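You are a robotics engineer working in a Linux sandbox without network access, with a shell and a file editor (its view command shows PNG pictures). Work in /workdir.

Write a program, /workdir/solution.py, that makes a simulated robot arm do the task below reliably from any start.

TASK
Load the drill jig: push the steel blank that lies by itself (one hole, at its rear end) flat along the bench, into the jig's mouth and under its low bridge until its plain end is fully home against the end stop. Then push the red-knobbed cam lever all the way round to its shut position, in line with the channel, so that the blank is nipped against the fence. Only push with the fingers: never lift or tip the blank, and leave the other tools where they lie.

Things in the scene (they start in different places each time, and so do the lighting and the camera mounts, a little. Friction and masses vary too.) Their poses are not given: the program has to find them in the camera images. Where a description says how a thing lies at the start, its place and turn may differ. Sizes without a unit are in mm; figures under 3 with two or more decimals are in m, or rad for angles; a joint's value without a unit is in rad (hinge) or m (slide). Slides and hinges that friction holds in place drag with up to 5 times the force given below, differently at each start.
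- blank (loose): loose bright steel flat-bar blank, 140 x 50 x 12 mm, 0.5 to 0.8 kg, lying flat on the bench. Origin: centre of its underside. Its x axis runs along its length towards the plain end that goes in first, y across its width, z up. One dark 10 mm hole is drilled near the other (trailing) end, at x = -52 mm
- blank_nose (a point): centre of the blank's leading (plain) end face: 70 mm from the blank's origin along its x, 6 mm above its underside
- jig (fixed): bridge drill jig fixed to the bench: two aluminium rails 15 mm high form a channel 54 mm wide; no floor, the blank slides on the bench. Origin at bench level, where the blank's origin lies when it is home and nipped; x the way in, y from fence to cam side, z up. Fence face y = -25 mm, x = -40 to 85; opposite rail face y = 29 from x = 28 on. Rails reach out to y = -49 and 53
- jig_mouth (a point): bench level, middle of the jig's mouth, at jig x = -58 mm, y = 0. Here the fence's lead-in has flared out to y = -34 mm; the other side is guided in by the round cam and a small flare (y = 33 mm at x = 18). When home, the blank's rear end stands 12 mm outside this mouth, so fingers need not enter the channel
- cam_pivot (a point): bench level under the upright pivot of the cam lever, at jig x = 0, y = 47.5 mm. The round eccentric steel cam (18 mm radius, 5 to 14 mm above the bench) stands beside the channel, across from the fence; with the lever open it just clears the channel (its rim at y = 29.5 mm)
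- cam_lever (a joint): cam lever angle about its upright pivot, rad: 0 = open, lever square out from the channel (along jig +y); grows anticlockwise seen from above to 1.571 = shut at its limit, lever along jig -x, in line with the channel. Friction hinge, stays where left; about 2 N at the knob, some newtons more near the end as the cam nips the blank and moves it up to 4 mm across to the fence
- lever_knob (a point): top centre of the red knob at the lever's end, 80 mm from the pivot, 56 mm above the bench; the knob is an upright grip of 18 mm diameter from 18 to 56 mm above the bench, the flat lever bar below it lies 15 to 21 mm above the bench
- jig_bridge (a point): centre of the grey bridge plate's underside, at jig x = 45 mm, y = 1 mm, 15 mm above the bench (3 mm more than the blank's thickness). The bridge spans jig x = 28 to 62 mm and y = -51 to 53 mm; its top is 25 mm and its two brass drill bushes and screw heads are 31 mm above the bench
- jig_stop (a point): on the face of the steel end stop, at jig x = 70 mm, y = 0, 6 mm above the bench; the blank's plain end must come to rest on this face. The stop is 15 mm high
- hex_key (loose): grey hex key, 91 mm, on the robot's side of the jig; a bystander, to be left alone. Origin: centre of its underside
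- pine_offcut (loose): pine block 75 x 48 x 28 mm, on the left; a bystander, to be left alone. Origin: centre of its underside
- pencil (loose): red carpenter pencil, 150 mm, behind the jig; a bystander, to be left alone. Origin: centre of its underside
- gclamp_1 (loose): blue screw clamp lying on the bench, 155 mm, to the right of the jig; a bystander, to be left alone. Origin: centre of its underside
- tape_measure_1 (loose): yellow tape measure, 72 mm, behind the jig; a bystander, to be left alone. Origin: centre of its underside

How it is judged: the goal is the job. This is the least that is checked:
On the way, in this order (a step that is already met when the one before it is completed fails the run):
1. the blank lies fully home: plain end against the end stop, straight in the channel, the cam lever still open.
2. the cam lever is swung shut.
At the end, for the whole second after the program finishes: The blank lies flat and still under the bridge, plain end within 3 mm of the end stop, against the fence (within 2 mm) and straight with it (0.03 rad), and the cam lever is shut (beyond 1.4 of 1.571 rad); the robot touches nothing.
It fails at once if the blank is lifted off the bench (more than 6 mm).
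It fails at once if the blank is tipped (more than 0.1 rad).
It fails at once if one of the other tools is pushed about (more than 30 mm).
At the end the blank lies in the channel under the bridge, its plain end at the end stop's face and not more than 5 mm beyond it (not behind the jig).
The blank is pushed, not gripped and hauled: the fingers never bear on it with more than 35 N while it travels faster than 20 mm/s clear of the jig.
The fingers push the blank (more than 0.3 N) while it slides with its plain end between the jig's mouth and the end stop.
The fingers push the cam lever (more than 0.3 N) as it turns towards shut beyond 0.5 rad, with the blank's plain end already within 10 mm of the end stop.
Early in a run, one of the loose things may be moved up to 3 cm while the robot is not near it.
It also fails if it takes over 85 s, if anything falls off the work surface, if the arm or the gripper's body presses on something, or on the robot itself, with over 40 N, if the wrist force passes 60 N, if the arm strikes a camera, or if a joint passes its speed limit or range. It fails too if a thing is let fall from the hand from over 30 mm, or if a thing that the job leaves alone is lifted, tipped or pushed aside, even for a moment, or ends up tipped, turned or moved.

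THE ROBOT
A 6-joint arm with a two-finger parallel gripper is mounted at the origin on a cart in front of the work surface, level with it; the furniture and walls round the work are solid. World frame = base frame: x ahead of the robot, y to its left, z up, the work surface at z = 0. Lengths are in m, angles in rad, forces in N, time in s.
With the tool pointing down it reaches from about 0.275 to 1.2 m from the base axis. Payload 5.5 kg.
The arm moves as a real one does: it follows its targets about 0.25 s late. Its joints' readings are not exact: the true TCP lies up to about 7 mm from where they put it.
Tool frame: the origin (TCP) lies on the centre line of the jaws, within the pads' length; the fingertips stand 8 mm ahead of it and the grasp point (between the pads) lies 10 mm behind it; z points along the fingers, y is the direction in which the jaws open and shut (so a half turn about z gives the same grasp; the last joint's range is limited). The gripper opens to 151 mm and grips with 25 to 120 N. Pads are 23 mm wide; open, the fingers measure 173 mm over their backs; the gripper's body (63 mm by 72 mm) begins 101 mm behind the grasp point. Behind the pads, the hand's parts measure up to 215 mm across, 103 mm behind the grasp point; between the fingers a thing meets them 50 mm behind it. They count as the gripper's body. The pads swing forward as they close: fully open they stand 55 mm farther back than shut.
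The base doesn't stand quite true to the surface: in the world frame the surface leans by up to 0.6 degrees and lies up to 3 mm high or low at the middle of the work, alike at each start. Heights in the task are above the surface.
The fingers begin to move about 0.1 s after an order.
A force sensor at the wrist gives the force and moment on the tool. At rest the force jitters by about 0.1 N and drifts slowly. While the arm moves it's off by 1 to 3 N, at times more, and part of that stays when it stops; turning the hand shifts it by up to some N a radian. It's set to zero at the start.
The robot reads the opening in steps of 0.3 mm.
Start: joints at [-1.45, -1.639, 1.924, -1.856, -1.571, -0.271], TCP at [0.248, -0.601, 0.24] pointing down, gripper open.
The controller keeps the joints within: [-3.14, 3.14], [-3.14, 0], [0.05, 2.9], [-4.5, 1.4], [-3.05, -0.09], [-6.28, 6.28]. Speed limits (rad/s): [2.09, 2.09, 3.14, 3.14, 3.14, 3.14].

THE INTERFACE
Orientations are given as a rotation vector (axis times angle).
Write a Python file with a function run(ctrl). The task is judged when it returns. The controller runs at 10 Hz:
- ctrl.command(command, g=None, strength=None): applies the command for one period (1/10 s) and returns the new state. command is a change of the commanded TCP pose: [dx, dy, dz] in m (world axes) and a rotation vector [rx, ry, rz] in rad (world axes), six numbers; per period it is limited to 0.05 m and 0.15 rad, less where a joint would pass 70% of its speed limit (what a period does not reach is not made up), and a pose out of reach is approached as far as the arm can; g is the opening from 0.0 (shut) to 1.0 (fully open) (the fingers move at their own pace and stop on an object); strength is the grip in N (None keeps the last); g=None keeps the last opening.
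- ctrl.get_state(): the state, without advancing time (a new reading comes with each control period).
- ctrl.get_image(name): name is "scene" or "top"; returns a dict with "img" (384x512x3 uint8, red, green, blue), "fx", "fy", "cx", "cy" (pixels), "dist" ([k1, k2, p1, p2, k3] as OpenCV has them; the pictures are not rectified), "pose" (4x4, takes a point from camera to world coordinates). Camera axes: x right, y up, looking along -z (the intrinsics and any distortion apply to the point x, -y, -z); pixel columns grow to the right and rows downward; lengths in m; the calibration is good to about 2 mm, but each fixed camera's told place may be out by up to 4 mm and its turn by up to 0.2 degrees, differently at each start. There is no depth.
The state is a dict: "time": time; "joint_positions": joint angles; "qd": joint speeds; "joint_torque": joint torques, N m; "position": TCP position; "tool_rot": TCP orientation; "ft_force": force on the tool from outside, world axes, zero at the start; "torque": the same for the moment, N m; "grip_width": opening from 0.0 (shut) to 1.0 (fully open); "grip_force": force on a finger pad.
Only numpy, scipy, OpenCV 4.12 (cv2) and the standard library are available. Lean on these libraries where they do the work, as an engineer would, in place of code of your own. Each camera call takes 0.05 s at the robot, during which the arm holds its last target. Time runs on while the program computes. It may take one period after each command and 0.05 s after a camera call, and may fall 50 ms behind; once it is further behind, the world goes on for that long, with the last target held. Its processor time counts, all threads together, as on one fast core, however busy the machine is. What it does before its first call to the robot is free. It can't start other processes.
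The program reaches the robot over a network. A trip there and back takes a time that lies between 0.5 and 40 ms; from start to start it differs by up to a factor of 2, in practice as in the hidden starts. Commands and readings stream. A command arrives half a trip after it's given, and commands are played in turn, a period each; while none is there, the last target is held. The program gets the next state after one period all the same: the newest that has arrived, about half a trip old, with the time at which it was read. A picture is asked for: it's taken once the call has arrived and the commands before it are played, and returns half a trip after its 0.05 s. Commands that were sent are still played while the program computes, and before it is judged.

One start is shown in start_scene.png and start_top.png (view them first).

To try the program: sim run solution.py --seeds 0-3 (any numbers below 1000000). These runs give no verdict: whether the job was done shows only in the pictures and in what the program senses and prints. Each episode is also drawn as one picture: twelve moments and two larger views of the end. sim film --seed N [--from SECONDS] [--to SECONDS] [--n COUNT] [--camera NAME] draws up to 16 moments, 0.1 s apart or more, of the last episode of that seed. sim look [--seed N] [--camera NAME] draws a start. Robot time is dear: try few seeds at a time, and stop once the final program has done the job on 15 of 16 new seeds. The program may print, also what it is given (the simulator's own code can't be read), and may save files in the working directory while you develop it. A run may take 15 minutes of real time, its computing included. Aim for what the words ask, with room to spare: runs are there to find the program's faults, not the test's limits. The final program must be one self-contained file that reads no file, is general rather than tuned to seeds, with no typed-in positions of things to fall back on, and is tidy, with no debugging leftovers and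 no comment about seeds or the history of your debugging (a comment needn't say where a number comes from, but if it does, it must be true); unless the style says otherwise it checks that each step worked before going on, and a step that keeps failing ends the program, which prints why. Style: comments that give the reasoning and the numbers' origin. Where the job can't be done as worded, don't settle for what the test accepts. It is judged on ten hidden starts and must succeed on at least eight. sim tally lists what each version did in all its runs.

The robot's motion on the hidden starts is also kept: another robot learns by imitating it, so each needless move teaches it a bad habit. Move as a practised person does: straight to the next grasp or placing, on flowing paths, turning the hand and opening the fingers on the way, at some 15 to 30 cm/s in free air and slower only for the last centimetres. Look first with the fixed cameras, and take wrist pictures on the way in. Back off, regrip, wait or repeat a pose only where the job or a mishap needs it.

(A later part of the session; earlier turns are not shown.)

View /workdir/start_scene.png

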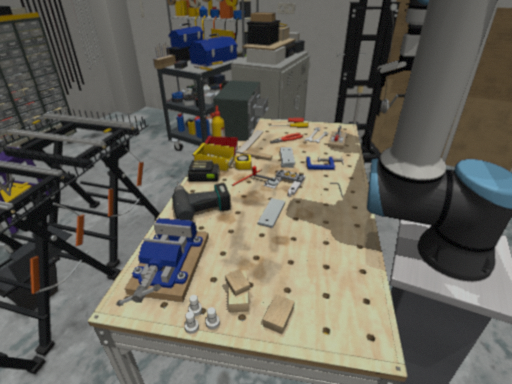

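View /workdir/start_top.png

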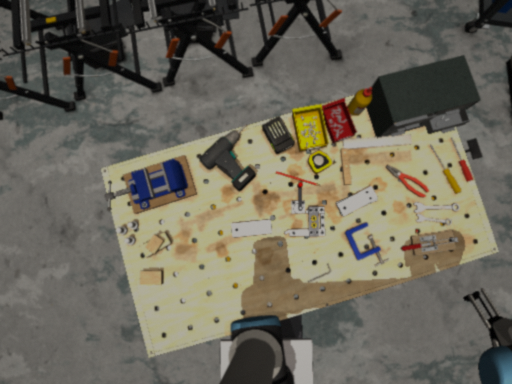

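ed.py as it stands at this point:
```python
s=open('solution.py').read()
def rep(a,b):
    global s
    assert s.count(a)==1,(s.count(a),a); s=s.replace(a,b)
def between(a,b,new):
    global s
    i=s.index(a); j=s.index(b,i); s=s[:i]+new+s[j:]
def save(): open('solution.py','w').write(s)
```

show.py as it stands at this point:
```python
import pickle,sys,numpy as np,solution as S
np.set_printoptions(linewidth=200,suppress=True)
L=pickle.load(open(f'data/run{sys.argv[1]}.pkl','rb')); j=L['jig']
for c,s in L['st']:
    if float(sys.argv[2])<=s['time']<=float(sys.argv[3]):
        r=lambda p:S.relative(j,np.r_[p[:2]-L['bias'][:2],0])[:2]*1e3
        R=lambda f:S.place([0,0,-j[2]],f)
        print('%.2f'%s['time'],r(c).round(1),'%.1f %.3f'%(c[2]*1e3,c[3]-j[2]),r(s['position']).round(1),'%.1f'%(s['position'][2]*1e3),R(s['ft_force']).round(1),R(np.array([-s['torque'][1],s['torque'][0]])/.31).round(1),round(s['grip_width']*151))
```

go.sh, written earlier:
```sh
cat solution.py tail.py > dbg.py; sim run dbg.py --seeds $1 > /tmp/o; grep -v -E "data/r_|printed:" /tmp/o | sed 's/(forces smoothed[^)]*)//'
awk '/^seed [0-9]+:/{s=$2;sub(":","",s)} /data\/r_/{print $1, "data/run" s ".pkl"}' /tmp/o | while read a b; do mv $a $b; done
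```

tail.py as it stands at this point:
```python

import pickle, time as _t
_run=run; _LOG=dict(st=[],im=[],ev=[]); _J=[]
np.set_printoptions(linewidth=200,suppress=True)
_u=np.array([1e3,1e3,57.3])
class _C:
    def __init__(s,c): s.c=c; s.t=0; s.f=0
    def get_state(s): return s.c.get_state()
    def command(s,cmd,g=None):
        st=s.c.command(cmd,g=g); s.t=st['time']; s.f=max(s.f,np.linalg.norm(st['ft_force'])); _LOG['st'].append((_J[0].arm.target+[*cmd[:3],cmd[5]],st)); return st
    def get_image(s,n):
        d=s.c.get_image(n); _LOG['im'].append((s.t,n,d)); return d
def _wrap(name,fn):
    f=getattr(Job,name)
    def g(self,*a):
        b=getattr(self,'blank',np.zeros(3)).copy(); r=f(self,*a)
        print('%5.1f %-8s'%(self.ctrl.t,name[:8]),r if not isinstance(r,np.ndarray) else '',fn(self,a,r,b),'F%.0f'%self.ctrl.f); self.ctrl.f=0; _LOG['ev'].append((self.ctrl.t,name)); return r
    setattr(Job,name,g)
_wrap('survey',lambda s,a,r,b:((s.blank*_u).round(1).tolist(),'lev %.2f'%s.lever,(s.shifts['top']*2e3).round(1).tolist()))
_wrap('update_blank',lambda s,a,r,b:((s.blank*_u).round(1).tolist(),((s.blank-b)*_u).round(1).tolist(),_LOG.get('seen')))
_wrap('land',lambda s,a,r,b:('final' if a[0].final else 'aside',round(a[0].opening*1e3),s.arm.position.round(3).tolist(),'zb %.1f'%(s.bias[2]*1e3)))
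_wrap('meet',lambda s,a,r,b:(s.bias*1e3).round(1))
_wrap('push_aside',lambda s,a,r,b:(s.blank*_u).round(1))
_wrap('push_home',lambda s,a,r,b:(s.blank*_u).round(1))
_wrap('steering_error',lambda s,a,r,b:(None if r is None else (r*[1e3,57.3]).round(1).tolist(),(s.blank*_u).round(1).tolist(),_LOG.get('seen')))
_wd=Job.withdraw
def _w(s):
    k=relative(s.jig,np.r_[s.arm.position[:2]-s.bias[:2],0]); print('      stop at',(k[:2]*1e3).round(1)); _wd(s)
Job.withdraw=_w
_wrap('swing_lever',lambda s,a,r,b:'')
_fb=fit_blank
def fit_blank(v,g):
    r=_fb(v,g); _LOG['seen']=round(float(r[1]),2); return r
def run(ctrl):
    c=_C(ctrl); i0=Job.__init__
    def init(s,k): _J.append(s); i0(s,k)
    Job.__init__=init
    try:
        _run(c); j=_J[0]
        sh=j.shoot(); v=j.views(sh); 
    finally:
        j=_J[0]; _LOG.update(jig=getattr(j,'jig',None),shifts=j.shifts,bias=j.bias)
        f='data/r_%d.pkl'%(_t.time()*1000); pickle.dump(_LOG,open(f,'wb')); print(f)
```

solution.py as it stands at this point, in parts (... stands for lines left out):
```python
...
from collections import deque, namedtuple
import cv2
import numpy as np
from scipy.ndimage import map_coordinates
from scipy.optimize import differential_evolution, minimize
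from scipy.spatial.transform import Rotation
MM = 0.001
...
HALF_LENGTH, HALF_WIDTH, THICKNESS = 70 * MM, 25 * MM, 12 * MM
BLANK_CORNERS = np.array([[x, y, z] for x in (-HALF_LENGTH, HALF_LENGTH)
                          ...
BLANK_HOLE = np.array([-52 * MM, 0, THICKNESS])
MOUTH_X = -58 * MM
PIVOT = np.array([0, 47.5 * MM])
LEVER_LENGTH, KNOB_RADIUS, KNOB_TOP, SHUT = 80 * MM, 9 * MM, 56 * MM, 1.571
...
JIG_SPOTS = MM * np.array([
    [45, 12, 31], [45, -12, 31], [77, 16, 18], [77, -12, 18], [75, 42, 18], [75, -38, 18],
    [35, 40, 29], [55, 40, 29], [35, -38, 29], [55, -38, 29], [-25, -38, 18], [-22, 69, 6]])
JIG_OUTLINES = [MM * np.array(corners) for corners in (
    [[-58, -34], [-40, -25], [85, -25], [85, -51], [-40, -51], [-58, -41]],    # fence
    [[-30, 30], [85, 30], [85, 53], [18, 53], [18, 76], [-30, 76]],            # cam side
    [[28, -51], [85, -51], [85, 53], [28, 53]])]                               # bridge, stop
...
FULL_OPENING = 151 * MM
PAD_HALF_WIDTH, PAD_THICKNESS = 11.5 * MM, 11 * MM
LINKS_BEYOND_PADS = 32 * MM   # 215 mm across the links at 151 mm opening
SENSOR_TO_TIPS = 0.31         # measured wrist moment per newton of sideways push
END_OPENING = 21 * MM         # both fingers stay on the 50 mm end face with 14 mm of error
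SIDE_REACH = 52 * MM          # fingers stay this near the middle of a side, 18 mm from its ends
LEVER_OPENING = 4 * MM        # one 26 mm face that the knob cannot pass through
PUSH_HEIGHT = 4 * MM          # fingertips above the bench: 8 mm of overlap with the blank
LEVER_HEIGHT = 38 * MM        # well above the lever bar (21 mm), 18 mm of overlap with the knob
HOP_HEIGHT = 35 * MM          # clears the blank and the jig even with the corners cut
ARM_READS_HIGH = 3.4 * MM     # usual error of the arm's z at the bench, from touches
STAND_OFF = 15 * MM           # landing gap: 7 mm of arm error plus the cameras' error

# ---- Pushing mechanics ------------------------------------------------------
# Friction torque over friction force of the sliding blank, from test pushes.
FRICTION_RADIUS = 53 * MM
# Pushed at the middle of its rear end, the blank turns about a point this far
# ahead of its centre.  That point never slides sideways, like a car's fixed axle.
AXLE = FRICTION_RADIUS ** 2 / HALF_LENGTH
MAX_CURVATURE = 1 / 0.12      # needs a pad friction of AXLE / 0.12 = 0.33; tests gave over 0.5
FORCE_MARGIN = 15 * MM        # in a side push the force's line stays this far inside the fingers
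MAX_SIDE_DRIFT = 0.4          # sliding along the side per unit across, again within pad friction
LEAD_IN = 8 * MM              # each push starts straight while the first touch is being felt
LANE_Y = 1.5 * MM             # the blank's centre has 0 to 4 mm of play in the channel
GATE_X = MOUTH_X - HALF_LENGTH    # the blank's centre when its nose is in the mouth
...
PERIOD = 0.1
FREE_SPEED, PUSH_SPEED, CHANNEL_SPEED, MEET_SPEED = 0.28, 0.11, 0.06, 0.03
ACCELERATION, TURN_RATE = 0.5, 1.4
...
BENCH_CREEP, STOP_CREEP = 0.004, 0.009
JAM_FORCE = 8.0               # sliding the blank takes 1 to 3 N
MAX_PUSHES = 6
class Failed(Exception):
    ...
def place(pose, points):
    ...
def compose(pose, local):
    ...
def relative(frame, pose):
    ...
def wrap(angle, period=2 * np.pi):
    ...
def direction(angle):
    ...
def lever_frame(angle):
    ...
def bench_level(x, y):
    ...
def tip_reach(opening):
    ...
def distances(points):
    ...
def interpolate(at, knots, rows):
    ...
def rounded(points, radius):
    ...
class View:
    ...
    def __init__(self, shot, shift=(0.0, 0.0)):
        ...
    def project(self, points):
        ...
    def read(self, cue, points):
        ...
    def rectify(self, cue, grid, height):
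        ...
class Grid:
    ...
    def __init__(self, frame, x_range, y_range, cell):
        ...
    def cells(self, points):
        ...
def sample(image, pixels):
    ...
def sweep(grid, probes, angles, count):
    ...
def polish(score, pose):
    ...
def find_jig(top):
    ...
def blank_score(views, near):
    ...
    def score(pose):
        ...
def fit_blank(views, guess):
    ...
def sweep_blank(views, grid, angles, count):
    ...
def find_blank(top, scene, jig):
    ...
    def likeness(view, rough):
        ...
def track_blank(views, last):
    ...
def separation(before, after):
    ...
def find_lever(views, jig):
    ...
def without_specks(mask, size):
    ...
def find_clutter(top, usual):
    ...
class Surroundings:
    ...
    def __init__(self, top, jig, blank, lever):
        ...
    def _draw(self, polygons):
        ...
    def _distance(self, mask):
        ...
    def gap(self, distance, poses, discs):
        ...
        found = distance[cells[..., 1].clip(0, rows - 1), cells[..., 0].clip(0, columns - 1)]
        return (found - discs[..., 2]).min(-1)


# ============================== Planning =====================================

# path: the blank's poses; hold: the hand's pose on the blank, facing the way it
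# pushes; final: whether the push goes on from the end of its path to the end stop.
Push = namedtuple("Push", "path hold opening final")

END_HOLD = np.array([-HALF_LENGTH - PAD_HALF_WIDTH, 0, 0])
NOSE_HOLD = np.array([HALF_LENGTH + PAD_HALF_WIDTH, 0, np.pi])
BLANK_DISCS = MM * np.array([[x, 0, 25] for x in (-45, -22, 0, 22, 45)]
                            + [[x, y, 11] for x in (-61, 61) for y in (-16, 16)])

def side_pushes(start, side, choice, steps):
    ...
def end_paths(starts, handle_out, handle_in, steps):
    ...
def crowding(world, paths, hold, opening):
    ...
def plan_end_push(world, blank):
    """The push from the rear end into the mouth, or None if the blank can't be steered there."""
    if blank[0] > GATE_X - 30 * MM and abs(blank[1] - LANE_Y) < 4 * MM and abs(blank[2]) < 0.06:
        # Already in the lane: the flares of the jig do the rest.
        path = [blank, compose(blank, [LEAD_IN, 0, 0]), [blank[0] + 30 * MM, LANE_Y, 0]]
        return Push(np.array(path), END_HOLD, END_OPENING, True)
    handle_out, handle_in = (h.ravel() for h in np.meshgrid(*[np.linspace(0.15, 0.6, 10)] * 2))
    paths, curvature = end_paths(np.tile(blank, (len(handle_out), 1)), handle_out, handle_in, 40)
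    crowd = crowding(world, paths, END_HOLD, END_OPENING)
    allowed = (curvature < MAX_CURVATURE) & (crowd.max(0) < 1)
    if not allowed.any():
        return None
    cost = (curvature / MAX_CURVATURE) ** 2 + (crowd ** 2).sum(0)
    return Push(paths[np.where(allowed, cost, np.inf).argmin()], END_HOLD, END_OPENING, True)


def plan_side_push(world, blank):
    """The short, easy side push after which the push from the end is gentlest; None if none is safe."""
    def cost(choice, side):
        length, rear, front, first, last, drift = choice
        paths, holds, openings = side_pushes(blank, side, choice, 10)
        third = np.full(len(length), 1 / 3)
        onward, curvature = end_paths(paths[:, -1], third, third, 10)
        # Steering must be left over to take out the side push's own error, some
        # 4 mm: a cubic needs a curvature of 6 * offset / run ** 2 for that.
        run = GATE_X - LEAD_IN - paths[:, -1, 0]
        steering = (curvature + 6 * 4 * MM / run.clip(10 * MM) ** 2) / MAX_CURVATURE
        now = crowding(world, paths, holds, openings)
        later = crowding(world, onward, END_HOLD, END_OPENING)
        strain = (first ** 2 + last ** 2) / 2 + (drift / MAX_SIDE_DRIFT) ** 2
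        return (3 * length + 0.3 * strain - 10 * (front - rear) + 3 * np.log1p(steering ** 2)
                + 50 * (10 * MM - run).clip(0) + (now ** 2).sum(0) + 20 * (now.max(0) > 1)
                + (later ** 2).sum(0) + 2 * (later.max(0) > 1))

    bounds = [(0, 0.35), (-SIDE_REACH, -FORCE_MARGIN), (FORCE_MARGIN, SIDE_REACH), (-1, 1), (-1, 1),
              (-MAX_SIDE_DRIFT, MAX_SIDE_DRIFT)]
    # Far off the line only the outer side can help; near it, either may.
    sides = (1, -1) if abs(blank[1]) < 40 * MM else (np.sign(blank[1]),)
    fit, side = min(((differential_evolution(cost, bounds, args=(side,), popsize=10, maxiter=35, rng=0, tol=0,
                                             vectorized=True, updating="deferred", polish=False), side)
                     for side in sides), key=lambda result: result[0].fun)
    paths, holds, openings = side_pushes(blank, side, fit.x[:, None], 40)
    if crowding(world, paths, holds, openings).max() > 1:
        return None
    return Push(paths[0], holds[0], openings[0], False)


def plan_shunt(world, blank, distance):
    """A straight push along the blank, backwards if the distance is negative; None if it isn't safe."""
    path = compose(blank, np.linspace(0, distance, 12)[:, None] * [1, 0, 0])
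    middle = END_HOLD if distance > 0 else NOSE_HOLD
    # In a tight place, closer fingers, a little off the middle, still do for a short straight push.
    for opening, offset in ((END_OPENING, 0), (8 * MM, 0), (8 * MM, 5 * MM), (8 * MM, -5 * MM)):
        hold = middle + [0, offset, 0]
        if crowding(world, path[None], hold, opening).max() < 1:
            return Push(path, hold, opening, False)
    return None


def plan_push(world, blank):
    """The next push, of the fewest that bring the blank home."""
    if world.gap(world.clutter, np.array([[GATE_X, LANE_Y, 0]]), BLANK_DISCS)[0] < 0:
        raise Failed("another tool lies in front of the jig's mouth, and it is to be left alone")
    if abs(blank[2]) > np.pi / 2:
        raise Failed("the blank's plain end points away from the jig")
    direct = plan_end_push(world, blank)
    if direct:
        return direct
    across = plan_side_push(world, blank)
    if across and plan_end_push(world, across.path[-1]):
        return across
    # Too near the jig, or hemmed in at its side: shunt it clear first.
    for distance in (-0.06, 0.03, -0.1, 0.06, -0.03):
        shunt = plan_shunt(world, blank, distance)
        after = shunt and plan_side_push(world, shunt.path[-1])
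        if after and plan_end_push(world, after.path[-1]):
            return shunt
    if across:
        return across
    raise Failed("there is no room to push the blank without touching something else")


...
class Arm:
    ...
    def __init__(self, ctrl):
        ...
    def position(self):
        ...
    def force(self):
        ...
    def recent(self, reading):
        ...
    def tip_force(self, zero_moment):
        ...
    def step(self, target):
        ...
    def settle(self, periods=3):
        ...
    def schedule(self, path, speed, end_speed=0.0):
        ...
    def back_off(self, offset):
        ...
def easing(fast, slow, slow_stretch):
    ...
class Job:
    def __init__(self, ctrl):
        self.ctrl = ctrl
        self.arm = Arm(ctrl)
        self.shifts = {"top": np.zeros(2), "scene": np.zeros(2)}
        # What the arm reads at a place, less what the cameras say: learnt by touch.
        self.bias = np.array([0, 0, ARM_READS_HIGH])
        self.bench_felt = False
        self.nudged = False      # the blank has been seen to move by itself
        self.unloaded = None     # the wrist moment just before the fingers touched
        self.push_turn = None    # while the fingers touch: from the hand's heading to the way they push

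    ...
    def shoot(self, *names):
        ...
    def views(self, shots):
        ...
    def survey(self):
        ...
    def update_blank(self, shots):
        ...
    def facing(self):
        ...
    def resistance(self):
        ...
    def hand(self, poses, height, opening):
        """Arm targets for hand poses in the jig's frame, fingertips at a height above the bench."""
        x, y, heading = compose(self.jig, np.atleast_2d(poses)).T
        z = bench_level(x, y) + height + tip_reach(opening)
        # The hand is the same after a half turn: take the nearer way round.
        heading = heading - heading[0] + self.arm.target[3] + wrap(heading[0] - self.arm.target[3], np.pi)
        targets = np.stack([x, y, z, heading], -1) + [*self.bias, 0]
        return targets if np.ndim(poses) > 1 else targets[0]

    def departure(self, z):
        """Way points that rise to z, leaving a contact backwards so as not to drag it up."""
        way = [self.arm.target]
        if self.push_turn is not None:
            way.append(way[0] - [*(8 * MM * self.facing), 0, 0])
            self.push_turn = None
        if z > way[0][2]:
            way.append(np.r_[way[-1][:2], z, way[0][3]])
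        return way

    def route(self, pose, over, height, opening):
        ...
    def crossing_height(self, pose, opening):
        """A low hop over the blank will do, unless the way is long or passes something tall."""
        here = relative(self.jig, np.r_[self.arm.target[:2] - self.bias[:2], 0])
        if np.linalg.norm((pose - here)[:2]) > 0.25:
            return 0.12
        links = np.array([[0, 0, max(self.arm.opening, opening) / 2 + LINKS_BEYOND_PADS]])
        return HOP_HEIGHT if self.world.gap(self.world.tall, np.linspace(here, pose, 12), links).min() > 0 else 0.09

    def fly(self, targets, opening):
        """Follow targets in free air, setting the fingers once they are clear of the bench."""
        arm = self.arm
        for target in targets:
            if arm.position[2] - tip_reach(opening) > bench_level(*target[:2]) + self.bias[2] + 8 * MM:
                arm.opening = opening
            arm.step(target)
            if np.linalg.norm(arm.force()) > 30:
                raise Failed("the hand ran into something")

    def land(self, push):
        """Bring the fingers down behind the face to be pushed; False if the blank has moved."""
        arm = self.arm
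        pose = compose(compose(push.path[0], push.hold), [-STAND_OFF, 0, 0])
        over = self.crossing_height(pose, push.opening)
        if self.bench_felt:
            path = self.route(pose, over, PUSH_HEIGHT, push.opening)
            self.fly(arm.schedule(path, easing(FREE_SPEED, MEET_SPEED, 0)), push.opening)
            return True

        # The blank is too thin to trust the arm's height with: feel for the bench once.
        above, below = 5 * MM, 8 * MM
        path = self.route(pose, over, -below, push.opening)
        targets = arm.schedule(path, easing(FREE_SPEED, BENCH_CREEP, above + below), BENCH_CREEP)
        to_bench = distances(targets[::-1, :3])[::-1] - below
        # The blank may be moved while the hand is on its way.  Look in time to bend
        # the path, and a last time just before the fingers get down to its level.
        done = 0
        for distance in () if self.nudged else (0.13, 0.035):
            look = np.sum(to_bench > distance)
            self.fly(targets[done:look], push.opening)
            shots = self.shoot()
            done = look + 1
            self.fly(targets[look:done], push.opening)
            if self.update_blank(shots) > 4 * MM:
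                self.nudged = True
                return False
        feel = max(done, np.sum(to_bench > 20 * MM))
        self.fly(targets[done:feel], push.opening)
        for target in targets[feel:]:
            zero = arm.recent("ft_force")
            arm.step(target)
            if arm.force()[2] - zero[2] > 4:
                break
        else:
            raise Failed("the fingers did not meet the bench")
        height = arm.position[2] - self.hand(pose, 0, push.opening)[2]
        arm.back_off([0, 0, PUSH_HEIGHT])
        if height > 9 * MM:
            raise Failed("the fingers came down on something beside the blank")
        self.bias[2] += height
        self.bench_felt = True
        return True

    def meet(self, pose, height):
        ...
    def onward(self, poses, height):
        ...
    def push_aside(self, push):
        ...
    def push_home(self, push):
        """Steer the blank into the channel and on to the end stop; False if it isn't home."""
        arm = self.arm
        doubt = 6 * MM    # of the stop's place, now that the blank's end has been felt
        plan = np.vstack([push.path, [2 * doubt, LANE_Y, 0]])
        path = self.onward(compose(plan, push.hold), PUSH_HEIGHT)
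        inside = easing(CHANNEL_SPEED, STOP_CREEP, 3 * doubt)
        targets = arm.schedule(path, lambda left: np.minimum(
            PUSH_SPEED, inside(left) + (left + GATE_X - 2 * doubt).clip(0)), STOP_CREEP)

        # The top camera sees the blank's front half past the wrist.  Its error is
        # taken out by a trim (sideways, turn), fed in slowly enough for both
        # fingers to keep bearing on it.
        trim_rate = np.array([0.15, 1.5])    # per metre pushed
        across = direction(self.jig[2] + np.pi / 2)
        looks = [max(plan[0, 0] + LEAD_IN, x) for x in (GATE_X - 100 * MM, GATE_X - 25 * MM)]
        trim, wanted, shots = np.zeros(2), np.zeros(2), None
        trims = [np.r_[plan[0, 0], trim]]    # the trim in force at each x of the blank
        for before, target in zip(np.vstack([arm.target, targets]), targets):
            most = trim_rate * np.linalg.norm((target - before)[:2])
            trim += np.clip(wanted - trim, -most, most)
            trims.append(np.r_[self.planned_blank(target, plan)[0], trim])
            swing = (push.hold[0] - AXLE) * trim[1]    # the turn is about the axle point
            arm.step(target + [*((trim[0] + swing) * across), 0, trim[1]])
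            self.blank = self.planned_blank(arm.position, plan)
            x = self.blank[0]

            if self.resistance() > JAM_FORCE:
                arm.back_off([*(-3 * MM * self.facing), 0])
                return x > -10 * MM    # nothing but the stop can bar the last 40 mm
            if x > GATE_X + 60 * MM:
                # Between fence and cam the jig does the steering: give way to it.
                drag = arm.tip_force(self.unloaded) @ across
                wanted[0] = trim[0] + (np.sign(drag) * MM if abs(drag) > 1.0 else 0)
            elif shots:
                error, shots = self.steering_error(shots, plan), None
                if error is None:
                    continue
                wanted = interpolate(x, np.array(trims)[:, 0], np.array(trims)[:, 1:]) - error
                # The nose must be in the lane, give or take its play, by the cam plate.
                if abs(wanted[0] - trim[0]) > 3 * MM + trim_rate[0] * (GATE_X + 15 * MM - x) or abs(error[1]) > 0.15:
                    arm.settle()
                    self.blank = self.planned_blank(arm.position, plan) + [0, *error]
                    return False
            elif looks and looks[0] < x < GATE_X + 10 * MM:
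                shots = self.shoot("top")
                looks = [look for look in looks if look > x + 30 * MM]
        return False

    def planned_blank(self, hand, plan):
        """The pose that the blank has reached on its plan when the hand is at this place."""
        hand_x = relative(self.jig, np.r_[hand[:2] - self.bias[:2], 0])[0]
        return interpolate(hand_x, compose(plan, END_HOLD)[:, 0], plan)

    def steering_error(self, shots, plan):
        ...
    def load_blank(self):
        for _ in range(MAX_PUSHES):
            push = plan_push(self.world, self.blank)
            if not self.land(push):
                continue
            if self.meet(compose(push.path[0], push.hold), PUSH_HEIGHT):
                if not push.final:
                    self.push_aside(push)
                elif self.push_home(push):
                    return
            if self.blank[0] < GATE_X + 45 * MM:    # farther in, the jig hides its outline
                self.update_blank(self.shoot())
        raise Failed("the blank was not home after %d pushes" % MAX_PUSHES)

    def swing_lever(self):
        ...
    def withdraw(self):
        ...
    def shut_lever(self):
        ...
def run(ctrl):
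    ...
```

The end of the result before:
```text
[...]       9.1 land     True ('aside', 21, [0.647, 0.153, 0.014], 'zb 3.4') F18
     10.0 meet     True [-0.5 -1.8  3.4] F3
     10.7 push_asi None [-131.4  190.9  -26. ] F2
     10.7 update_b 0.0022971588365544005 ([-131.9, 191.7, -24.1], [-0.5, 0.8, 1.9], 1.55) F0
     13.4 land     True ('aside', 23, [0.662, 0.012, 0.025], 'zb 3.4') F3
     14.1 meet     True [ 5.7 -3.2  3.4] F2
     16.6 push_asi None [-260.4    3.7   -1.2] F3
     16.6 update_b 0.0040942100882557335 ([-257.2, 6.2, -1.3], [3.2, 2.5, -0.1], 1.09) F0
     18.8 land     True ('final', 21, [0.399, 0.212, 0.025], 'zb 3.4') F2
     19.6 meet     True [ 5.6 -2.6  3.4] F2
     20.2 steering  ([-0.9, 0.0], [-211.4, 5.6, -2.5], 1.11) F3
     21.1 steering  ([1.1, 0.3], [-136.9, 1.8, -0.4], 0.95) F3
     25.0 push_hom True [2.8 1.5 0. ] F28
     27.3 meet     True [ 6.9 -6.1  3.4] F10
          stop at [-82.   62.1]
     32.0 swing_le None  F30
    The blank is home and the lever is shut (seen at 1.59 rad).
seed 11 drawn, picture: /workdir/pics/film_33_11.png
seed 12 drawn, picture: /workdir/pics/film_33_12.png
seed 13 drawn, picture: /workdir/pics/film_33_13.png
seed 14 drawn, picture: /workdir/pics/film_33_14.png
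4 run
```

```bash
cd /workdir; python3 - <<'E'
from ed import *
between("ARM_READS_HIGH =","STAND_OFF =",'''# The arm's usual error at the bench, from touches on the bench (alike within
# 0.5 mm at every start) and on the blank: it reads too high and too far out.
ARM_READS_HIGH, ARM_READS_FAR = 3.4 * MM, 3.5 * MM
''')
rep("PUSH_HEIGHT = 4 * MM          # fingertips above the bench: 8 mm of overlap with the blank","PUSH_HEIGHT = 4 * MM          # fingertips above the bench: 8 mm of overlap with the blank")
between("        # What the arm reads at a place","        self.nudged",'''        # What the arm reads at a place, beyond its usual error, less what the cameras say.
        self.bias = np.zeros(3)    # corrected at each touch
        self.met_blank = None    # whether the last approach found the blank
''')
rep('''        z = bench_level(x, y) + height + tip_reach(opening)
''','''        z = bench_level(x, y) + height + tip_reach(opening) + ARM_READS_HIGH
        stretch = 1 + ARM_READS_FAR / np.hypot(x, y)
''')
rep("np.stack([x, y, z, heading], -1) + [*self.bias, 0]","np.stack([x * stretch, y * stretch, z, heading], -1) + [*self.bias, 0]")
rep('''    def departure(self''','''    def whereabouts(self, reading):
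        """The place in the jig's frame, with no heading, of an arm position or target."""
        spot = reading[:2] - self.bias[:2]
        return relative(self.jig, np.r_[spot * (1 - ARM_READS_FAR / np.linalg.norm(spot)), self.jig[2]])

    def departure(self''')
rep("here = relative(self.jig, np.r_[self.arm.target[:2] - self.bias[:2], 0])","here = self.whereabouts(self.arm.target)")
rep('''        hand_x = relative(self.jig, np.r_[hand[:2] - self.bias[:2], 0])[0]
        return interpolate(hand_x,''','''        return interpolate(self.whereabouts(hand)[0],''')
rep("> bench_level(*target[:2]) + self.bias[2] + 8 * MM:","> bench_level(*target[:2]) + self.bias[2] + 12 * MM:")
rep("np.linalg.norm(arm.force()) > 30","np.linalg.norm(arm.force()) > 35")
between("        over = self.crossing_height(pose, push.opening)","    def meet(",'''        # If the fingers missed the blank they may have passed over it: feel for the bench.
        height, creep = (-8 * MM, 12 * MM) if self.met_blank is False else (PUSH_HEIGHT, 0)
        path = self.route(pose, self.crossing_height(pose, push.opening), height, push.opening)
        targets = arm.schedule(path, easing(FREE_SPEED, MEET_SPEED if self.met_blank else BENCH_CREEP, creep))
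        above = distances(targets[::-1, :3])[::-1] + height

        # The blank may be moved while the hand is first on its way.  Look in time to
        # bend the path, and again just before the fingers get down to its level.
        done = 0
        for distance in (0.13, 0.035) if self.met_blank is None and not self.nudged else ():
            look = np.sum(above > distance)
            self.fly(targets[done:look], push.opening)
            shots = self.shoot()
            done = look + 1
            self.fly(targets[look:done], push.opening)
            if self.update_blank(shots) > 4 * MM:
                self.nudged = True
                return False
        low = max(done, np.sum(above > 20 * MM))
        self.fly(targets[done:low], push.opening)
        for target in targets[low:]:
            zero = arm.recent("ft_force")
            arm.step(target)
            if arm.force()[2] - zero[2] > 6:
                error = arm.position[2] - self.hand(pose, 0, push.opening)[2]
                arm.back_off([0, 0, PUSH_HEIGHT])
                if error > 9 * MM:
                    raise Failed("the fingers came down on something beside the blank")
                self.bias[2] += error
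                return True
        if height < 0:
            raise Failed("the fingers did not meet the bench")
        return True

''')
rep("""        self.unloaded = None  ""","""        self.unloaded = None  """)
rep('''                looks = [look for look in looks if look > x + 30 * MM]
        return False''','''                looks = [look for look in looks if look > x + 30 * MM]
        raise Failed("the end stop was not felt: the fingers have lost the blank")''')
rep("[blank[0] + 30 * MM, LANE_Y, 0]]","[min(blank[0] + 30 * MM, 0), LANE_Y, 0]]")
between("        for _ in range(MAX_PUSHES):","            if self.blank[0] < GATE_X + 45",'''        push = None
        for _ in range(MAX_PUSHES):
            push = plan_push(self.world, self.blank, push)
            if not self.land(push):
                continue
            self.met_blank = self.meet(compose(push.path[0], push.hold), PUSH_HEIGHT)
            if self.met_blank and not push.final:
                self.push_aside(push)
            elif self.met_blank and self.push_home(push):
                return
            push = None
''')
# warm start
rep('''# pushes; final: whether the push goes on from the end of its path to the end stop.
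Push = namedtuple("Push", "path hold opening final")''','''# pushes; final: whether the push goes on from the end of its path to the end stop;
# choice: for a side push, the numbers that it was made from.
Push = namedtuple("Push", "path hold opening final choice", defaults=(False, None))''')
between("def plan_side_push","    def cost(",'''def plan_side_push(world, blank, like=None):
    """The short, easy side push after which the push from the end is gentlest; None if none is safe.

    Given an earlier push to be like, only its neighbourhood is searched, which
    is quick enough to do while the arm is moving.
    """
''')
between("    bounds = [(0, 0.35)","    paths, holds, openings = side_pushes(blank, side, fit.x",'''    bounds = np.array([(0, 0.35), (-SIDE_REACH, -FORCE_MARGIN - 2 * MM), (FORCE_MARGIN + 2 * MM, SIDE_REACH),
                       (-1, 1), (-1, 1), (-MAX_SIDE_DRIFT, MAX_SIDE_DRIFT)])
    if like:
        sides, search = (np.sign(like.hold[1]),), dict(popsize=8, maxiter=9)
        leeway = np.array([40 * MM, 4 * MM, 4 * MM, 0.5, 0.5, 0.2])
        bounds = np.c_[like.choice - leeway, like.choice + leeway].clip(bounds[:, :1], bounds[:, 1:])
    else:
        # Far off the line only the outer side can help; near it, either may.
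        sides = (1, -1) if abs(blank[1]) < 40 * MM else (np.sign(blank[1]),)
        search = dict(popsize=10, maxiter=35)
    fit, side = min(((differential_evolution(cost, bounds, args=(side,), rng=0, tol=0, vectorized=True,
                                             updating="deferred", polish=False, **search), side)
                     for side in sides), key=lambda result: result[0].fun)
''')
rep("Push(paths[0], holds[0], openings[0], False)","Push(paths[0], holds[0], openings[0], choice=fit.x)")
rep("Push(path, hold, opening, False)","Push(path, hold, opening)")
rep('''def plan_push(world, blank):
    """The next push, of the fewest that bring the blank home."""''','''def plan_push(world, blank, outdated=None):
    """The next push, of the fewest that bring the blank home; `outdated` is one it was moved from."""''')
rep('''    across = plan_side_push(world, blank)
    if across and plan_end_push(world, across.path[-1]):
        return across
''','''    for like in (outdated, None) if outdated and outdated.choice is not None else (None,):
        across = plan_side_push(world, blank, like)
        if across and plan_end_push(world, across.path[-1]):
            return across
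''')
s=open('solution.py').read() if 0 else None
import ed; ed.s=ed.s.replace("END_OPENING, True)","END_OPENING, final=True)"); save()
E
python3 - <<'E'
s=open('tail.py').read()
s=s.replace("        sh=j.shoot(); v=j.views(sh); \n","""        a=j.arm; t=a.target.copy(); u=t.copy(); u[:3]=[.33,-.45,.2]
        for q in a.schedule(np.array([t,u]),.3): a.step(q)
        a.settle(3); v=j.views(j.shoot('top'))[0]; jj=find_jig(v)
        g=Grid(jj,(-.062,-.042),(-.01,.01),.0002); h=v.rectify(cv2.GaussianBlur(v.spots,(0,0),.7),g,.012); w=(h-.5*h.max()).clip(0)
        print('      FINAL hole',round((w.sum(0)@g.xs/w.sum())*1e3,1),round((w.sum(1)@g.ys/w.sum())*1e3,1),'lever %.3f'%find_lever([v],jj))
""").replace("k=relative(s.jig,np.r_[s.arm.position[:2]-s.bias[:2],0])","k=s.whereabouts(s.arm.position)")
open('tail.py','w').write(s)
E
bash go.sh 20; bash go.sh 24;  bash go.sh 32; bash go.sh 0
```

```text
seed 20: ran (23.4 s, 1.09 s of it while the program computed)
  peaks : {'wrist_N': 28.41, 'joint_speed': 0.39}
      0.0 survey   None ([-336.2, -52.1, 19.6], 'lev 0.22', [-0.4, 0.9]) F0
      4.7 update_b 0.023732091933599556 ([-312.5, -53.5, 20.4], [23.7, -1.4, 0.8], 1.95) F3
      4.7 land     False ('final', 21, [0.404, 0.251, 0.139], 'zb 0.0') F0
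      6.3 land     True ('final', 21, [0.409, 0.279, 0.019], 'zb 0.0') F2
      7.1 meet     True [-0.5  1.2  0. ] F1
      8.4 steering  ([1.9, 0.0], [-209.9, -15.0, 11.5], 1.02) F3
      9.3 steering  ([0.1, 0.0], [-138.1, 0.4, 1.4], 0.92) F3
     12.8 push_hom True [-0.9  1.5  0. ] F22
     15.3 meet     True [-0.9  3.2  0. ] F9
          stop at [-79.5  68.7]
     19.1 swing_le None  F30
    The blank is home and the lever is shut (seen at 1.58 rad).
          FINAL hole -50.3 1.2 lever 1.560
seed 20 drawn, picture: /workdir/pics/film_34_20.png
1 run
seed 24: ran (26.6 s, 0.72 s of it while the program computed)
  peaks : {'wrist_N': 38.96, 'joint_speed': 0.38}
      0.0 survey   None ([-122.5, 133.2, -31.9], 'lev 0.27', [2.3, -3.9]) F0
      3.7 update_b 0.029683156907297375 ([-94.7, 122.8, -32.4], [27.8, -10.5, -0.5], 1.27) F3
      3.7 land     False ('aside', 66, [0.585, -0.019, 0.133], 'zb 0.0') F0
      5.3 land     True ('aside', 37, [0.6, -0.002, 0.017], 'zb 0.0') F3
      5.9 meet     True [ 6.  -3.7  0. ] F3
      7.9 push_asi None [-195.2    2.3   -0.5] F3
      7.9 update_b 0.004440777371221512 ([-192.6, 5.9, -1.0], [2.6, 3.6, -0.5], 1.24) F0
     10.1 land     True ('final', 21, [0.441, 0.21, 0.025], 'zb 0.0') F2
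     11.0 meet     True [ 5.9 -5.7  0. ] F2
     11.5 steering  ([-2.0, 0.0], [-168.8, 7.6, -4.8], 0.92) F3
     15.4 push_hom True [-0.6  1.5  0. ] F19
     17.8 meet     True [ 6.3 -6.7  0. ] F11
          stop at [-82.2  62.8]
     22.4 swing_le None  F41
    The blank is home and the lever is shut (seen at 1.57 rad).
          FINAL hole -51.5 0.4 lever 1.550
seed 24 drawn, picture: /workdir/pics/film_35_24.png
1 run
seed 32: ran (25.67 s, 0.82 s of it while the program computed)
  peaks : {'wrist_N': 33.66, 'joint_speed': 0.48}
      0.0 survey   None ([-176.3, -18.0, 14.2], 'lev 0.30', [-2.0, -8.5]) F0
      3.9 update_b 0.0004817545817424502 ([-176.5, -18.4, 13.9], [-0.2, -0.4, -0.3], 1.7) F4
      4.5 update_b 0.0005679858235974424 ([-177.1, -18.4, 14.2], [-0.6, 0.1, 0.4], 1.44) F2
      5.7 land     True ('aside', 75, [0.425, 0.134, 0.01], 'zb 0.0') F1
      6.5 meet     True [-1.3 -0.2  0. ] F2
      7.4 push_asi None [-189.3   16.2  -11.2] F2
      7.4 update_b 0.0040962499098359355 ([-191.1, 12.5, -10.4], [-1.8, -3.7, 0.8], 1.12) F0
      9.6 land     True ('final', 21, [0.532, 0.244, 0.026], 'zb 0.0') F3
     10.6 meet     True [-2.6 -5.   0. ] F2
     11.0 steering  ([1.9, 0.0], [-169.4, 5.9, -5.8], 0.74) F2
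     15.1 push_hom True [0.1 1.5 0. ] F21
     17.5 meet     True [-2.4 -6.2  0. ] F10
          stop at [-79.6  69.2]
     21.3 swing_le None  F35
    The blank is home and the lever is shut (seen at 1.59 rad).
          FINAL hole -51.0 -0.2 lever 1.560
seed 32 drawn, picture: /workdir/pics/film_36_32.png
1 run
seed 0: ran (28.55 s, 0.97 s of it while the program computed)
  peaks : {'wrist_N': 23.57, 'joint_speed': 0.47}
      0.0 survey   None ([-424.4, 20.7, 32.2], 'lev 0.18', [-8.2, -1.1]) F0
      4.7 update_b 0.015653672174739605 ([-409.7, 26.1, 32.7], [14.7, 5.4, 0.5], 1.61) F3
      4.7 land     False ('final', 21, [0.526, 0.246, 0.138], 'zb 0.0') F0
      7.1 land     True ('aside', 82, [0.623, 0.204, 0.009], 'zb 0.0') F2
      7.9 meet     True [1.2 0.4 0. ] F2
      9.0 push_asi None [-382.1  -33.    11.2] F3
      9.0 update_b 0.0015251678394390758 ([-380.5, -33.1, 12.0], [1.5, -0.1, 0.7], 0.76) F0
     11.2 land     True ('final', 21, [0.513, 0.269, 0.026], 'zb 0.0') F3
     12.1 meet     True [ 1.2 -1.6  0. ] F2
     14.0 steering  ([0.6, 0.0], [-206.6, -3.0, 3.4], 0.81) F3
     14.8 steering  ([0.2, 0.0], [-140.2, 1.2, 0.4], 0.58) F1
     18.3 push_hom True [-0.6  1.5  0. ] F17
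     20.8 meet     True [1.3 0.4 0. ] F6
          stop at [-79.6  68.2]
     24.7 swing_le None  F25
    The blank is home and the lever is shut (seen at 1.55 rad).
          FINAL hole -51.7 0.6 lever 1.575
seed 0 drawn, picture: /workdir/pics/film_37_0.png
1 run
```

```bash
cd /workdir; python3 show.py 24 17 22.5 | cut -c1-110; python3 - <<'E'
import pickle,numpy as np,cv2
rows=[]
for s in (20,24,32,0):
    L=pickle.load(open(f'data/run{s}.pkl','rb')); T=np.array([x['time'] for c,x in L['st']]); P=np.array([x['position'] for c,x in L['st']]); n=np.sum(T<L['ev'][-1][0]); T=T[:n];P=P[:n]
    im=np.full((330,1700,3),255,np.uint8); v=np.linalg.norm(np.diff(P,axis=0),axis=1)/np.diff(T)
    pl=lambda x,y,c:cv2.polylines(im,[np.int32(np.c_[x,y])],False,c,1,cv2.LINE_AA)
    pl(T[1:]*38,320-v*1000,(255,0,0)); pl(T,T*0+320,(0,0,0)); pl(T*38,320-P[:,2]*1000,(0,0,255))
    for t in range(0,26): cv2.line(im,(t*38,320),(t*38,328),0)
    pl(1350-P[:,1]*900,600-P[:,0]*850,(0,128,0)); rows.append(im)
cv2.imwrite('/tmp/a.png',np.vstack(rows))
E
```

View /tmp/a.png

```text
17.06 [ 10.  136.4] 51.5 3.407 [ 11. 135.] 60.5 [ 1.2  0.2 -1.1] [0.1 0.1] 4
17.16 [  7.2 135.6] 51.5 3.407 [ 11.2 135.9] 56.0 [ 0.   0.  -0.6] [0.1 0.2] 4
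17.26 [  4.4 134.9] 51.5 3.407 [ 10.1 136.1] 53.7 [ 0.2  0.1 -0.4] [0.  0.1] 4
17.36 [  1.6 134.1] 51.5 3.407 [  8.2 135.7] 52.5 [-0.  -0.2 -0.6] [0. 0.] 4
17.46 [ -1.3 133.4] 51.5 3.407 [  5.8 135.2] 52.0 [ 0.5 -0.1 -0.2] [-0.   0.1] 4
17.56 [ -4.1 132.6] 51.5 3.407 [  3.2 134.5] 51.7 [-0.3  0.3  0. ] [-0.1  0.1] 4
17.66 [ -6.9 131.8] 51.5 3.407 [  0.4 133.8] 51.6 [-0.4 -0.2 -0.6] [-0.1  0. ] 4
17.76 [ -9.8 131.1] 51.5 3.407 [ -1.8 133.3] 51.8 [ 9.   3.1 -6.2] [11.3  4. ] 4
17.86 [-12.6 132.3] 51.6 3.539 [ -4.4 132.7] 51.8 [ 8.2  5.3 -6.4] [10.7  6.5] 4
17.96 [-18.9 131.3] 51.6 3.628 [ -7.2 132.5] 51.8 [ 8.8  6.6 -7.2] [10.7  7.3] 4
18.06 [-28.7 128.3] 51.7 3.752 [-10.9 132.4] 51.9 [ 8.2  5.6 -6.8] [10.5  8.1] 4
18.16 [-38.4 124. ] 51.7 3.879 [-16.5 131.6] 52.0 [ 7.4  7.5 -6.6] [9.7 9.9] 4
18.26 [-47.4 118.5] 51.7 4.007 [-24.  129.7] 52.1 [ 7.  10.  -7.5] [ 8.4 11.8] 4
18.36 [-55.6 111.9] 51.7 4.135 [-32.5 126.5] 52.4 [ 3.8  9.7 -6.7] [ 6.6 13.4] 4
18.46 [-63.  104.3] 51.8 4.262 [-41.2 122.1] 52.5 [ 3.2 11.3 -4.4] [ 4.5 14.7] 4
18.56 [-68.9  96.4] 51.8 4.381 [-49.6 116.4] 52.7 [-0.3 13.  -2.8] [ 1.9 15.9] 4
18.66 [-72.4  90.5] 51.8 4.464 [-57.3 109.8] 52.7 [-2.2 13.4 -2.7] [-1.3 17. ] 4
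18.76 [-74.5  86.4] 51.8 4.520 [-63.7 103.1] 52.8 [-4.1 14.3 -2.4] [-4.4 17.5] 4
18.86 [-75.8  83.6] 51.8 4.557 [-68.4  97. ] 52.8 [-3.7 13.2 -0.8] [-4.2 16.7] 4
18.96 [-76.6  81.7] 51.8 4.582 [-71.8  92.1] 52.8 [-4.8 14.2 -1.3] [-5.3 17.3] 4
19.06 [-77.1  80.4] 51.7 4.599 [-74.   88.5] 52.8 [-5.4 13.9 -2. ] [-6.1 17.6] 4
19.16 [-77.5  79.5] 51.7 4.611 [-75.5  85.7] 52.8 [-5.1 14.  -0.9] [-6.8 17.7] 4
19.26 [-77.8  78.7] 51.7 4.622 [-76.5  83.8] 52.7 [-5.6 14.7 -1.1] [-7.3 17.7] 4
19.36 [-78.1  77.8] 51.7 4.632 [-77.2  82.3] 52.7 [-6.6 14.2 -0.8] [-7.9 17.9] 4
19.46 [-78.3  77. ] 51.7 4.643 [-77.6  81.2] 52.7 [-7.2 13.7 -0.3] [-8.4 17.3] 4
19.56 [-78.6  76.2] 51.7 4.653 [-78.   80.3] 52.7 [-8.  14.4 -0.7] [-8.9 18.2] 4
19.66 [-78.9  75.4] 51.7 4.664 [-78.3  79.4] 52.7 [-5.5 13.2 -0. ] [-7.  16.2] 4
19.76 [-79.1  74.6] 51.7 4.674 [-78.6  78.5] 52.7 [-6.6 13.9  0.2] [-8.6 17.4] 4
19.86 [-79.4  73.7] 51.7 4.684 [-78.9  77.7] 52.7 [-7.5 13.2  0. ] [-9.  17.8] 4
19.96 [-79.6  72.9] 51.7 4.695 [-79.2  76.8] 52.7 [-7.5 13.   0.1] [-9.5 17. ] 4
20.06 [-79.8  72.1] 51.7 4.705 [-79.5  76. ] 52.7 [-7.9 14.  -0. ] [-10.1  17.3] 4
20.16 [-80.1  71.2] 51.7 4.716 [-79.8  75.2] 52.7 [-8.2 14.5 -0.2] [-10.7  17.9] 4
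20.26 [-80.3  70.4] 51.7 4.726 [-80.   74.3] 52.7 [-7.9 12.9  1. ] [-10.1  16.6] 4
20.36 [-80.5  69.5] 51.7 4.737 [-80.2  73.5] 52.7 [-8.1 13.   1. ] [-10.8  16.6] 4
20.46 [-80.7  68.7] 51.7 4.747 [-80.5  72.6] 52.7 [-9.4 13.4  0.9] [-11.5  17. ] 4
20.56 [-80.8  67.8] 51.7 4.758 [-80.7  71.8] 52.7 [-9.7 13.3  0.5] [-12.   16.5] 4
20.66 [-81.  67.] 51.7 4.768 [-80.9  70.9] 52.7 [-9.2 13.   1.4] [-11.7  16.3] 4
20.76 [-81.2  66.1] 51.7 4.779 [-81.1  70.1] 52.7 [-9.8 13.4  1.2] [-12.4  16.6] 4
20.86 [-81.3  65.3] 51.7 4.789 [-81.4  69.2] 52.7 [-9.9 13.5  0.9] [-13.1  17. ] 4
20.96 [-81.5  64.4] 51.7 4.800 [-81.6  68.4] 52.7 [-9.9 12.7  2.2] [-13.5  15.7] 4
21.06 [-81.6  63.6] 51.7 4.810 [-81.7  67.5] 52.6 [-11.   12.6   2.3] [-13.5  15.5] 4
21.16 [-81.7  62.7] 51.7 4.821 [-81.9  66.9] 52.7 [-10.9  18.5  -2.7] [-13.5  23.2] 4
21.26 [-81.9  61.9] 51.7 4.831 [-82.   66.6] 52.9 [-10.1  27.1 -11.7] [-13.1  34.9] 4
21.36 [-82.4  69.6] 52.9 4.831 [-82.2  66.3] 53.0 [ -9.5  34.7 -19.5] [-12.4  44.6] 4
21.46 [-82.6  71.6] 52.9 4.831 [-82.4  66.7] 53.0 [ -8.2  18.7 -10.8] [-10.2  24.7] 4
21.56 [-83.1  75.7] 56.1 4.831 [-82.4  67.6] 52.7 [-0.7 -0.2 -0.5] [-0.7  0.1] 4
21.66 [-83.3  77. ] 66.0 4.831 [-82.5  70. ] 53.4 [ 0.4 -0.3 -1. ] [-0.  0.] 4
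21.76 [-83.3  77.5] 80.1 4.831 [-82.9  72.8] 56.9 [ 0.1 -0.5 -1.6] [-0.1  0.1] 4
21.86 [-83.3  77.5] 94.2 4.831 [-83.1  74.9] 64.1 [-0.5 -0.2 -1.4] [-0.1  0.1] 4
21.96 [-83.3  77.5] 104.3 4.831 [-83.1  76.4] 74.5 [0.2 0.2 0.2] [-0.1  0.1] 4
22.06 [-83.3  77.5] 110.3 4.831 [-83.1  77.2] 85.8 [0.4 1.2 0.1] [-0.   0.1] 4
22.16 [-83.3  77.5] 112.4 4.831 [-83.2  77.6] 95.9 [-0.4 -0.1 -0. ] [-0.1  0.1] 4
22.26 [-83.3  77.5] 112.4 4.831 [-83.2  77.8] 103.3 [-0.4  0.1 -0.5] [-0.  0.] 4
22.36 [-83.3  77.5] 112.4 4.831 [-83.2  77.7] 107.8 [-0.3 -0.2  0. ] [-0.1  0. ] 4
```

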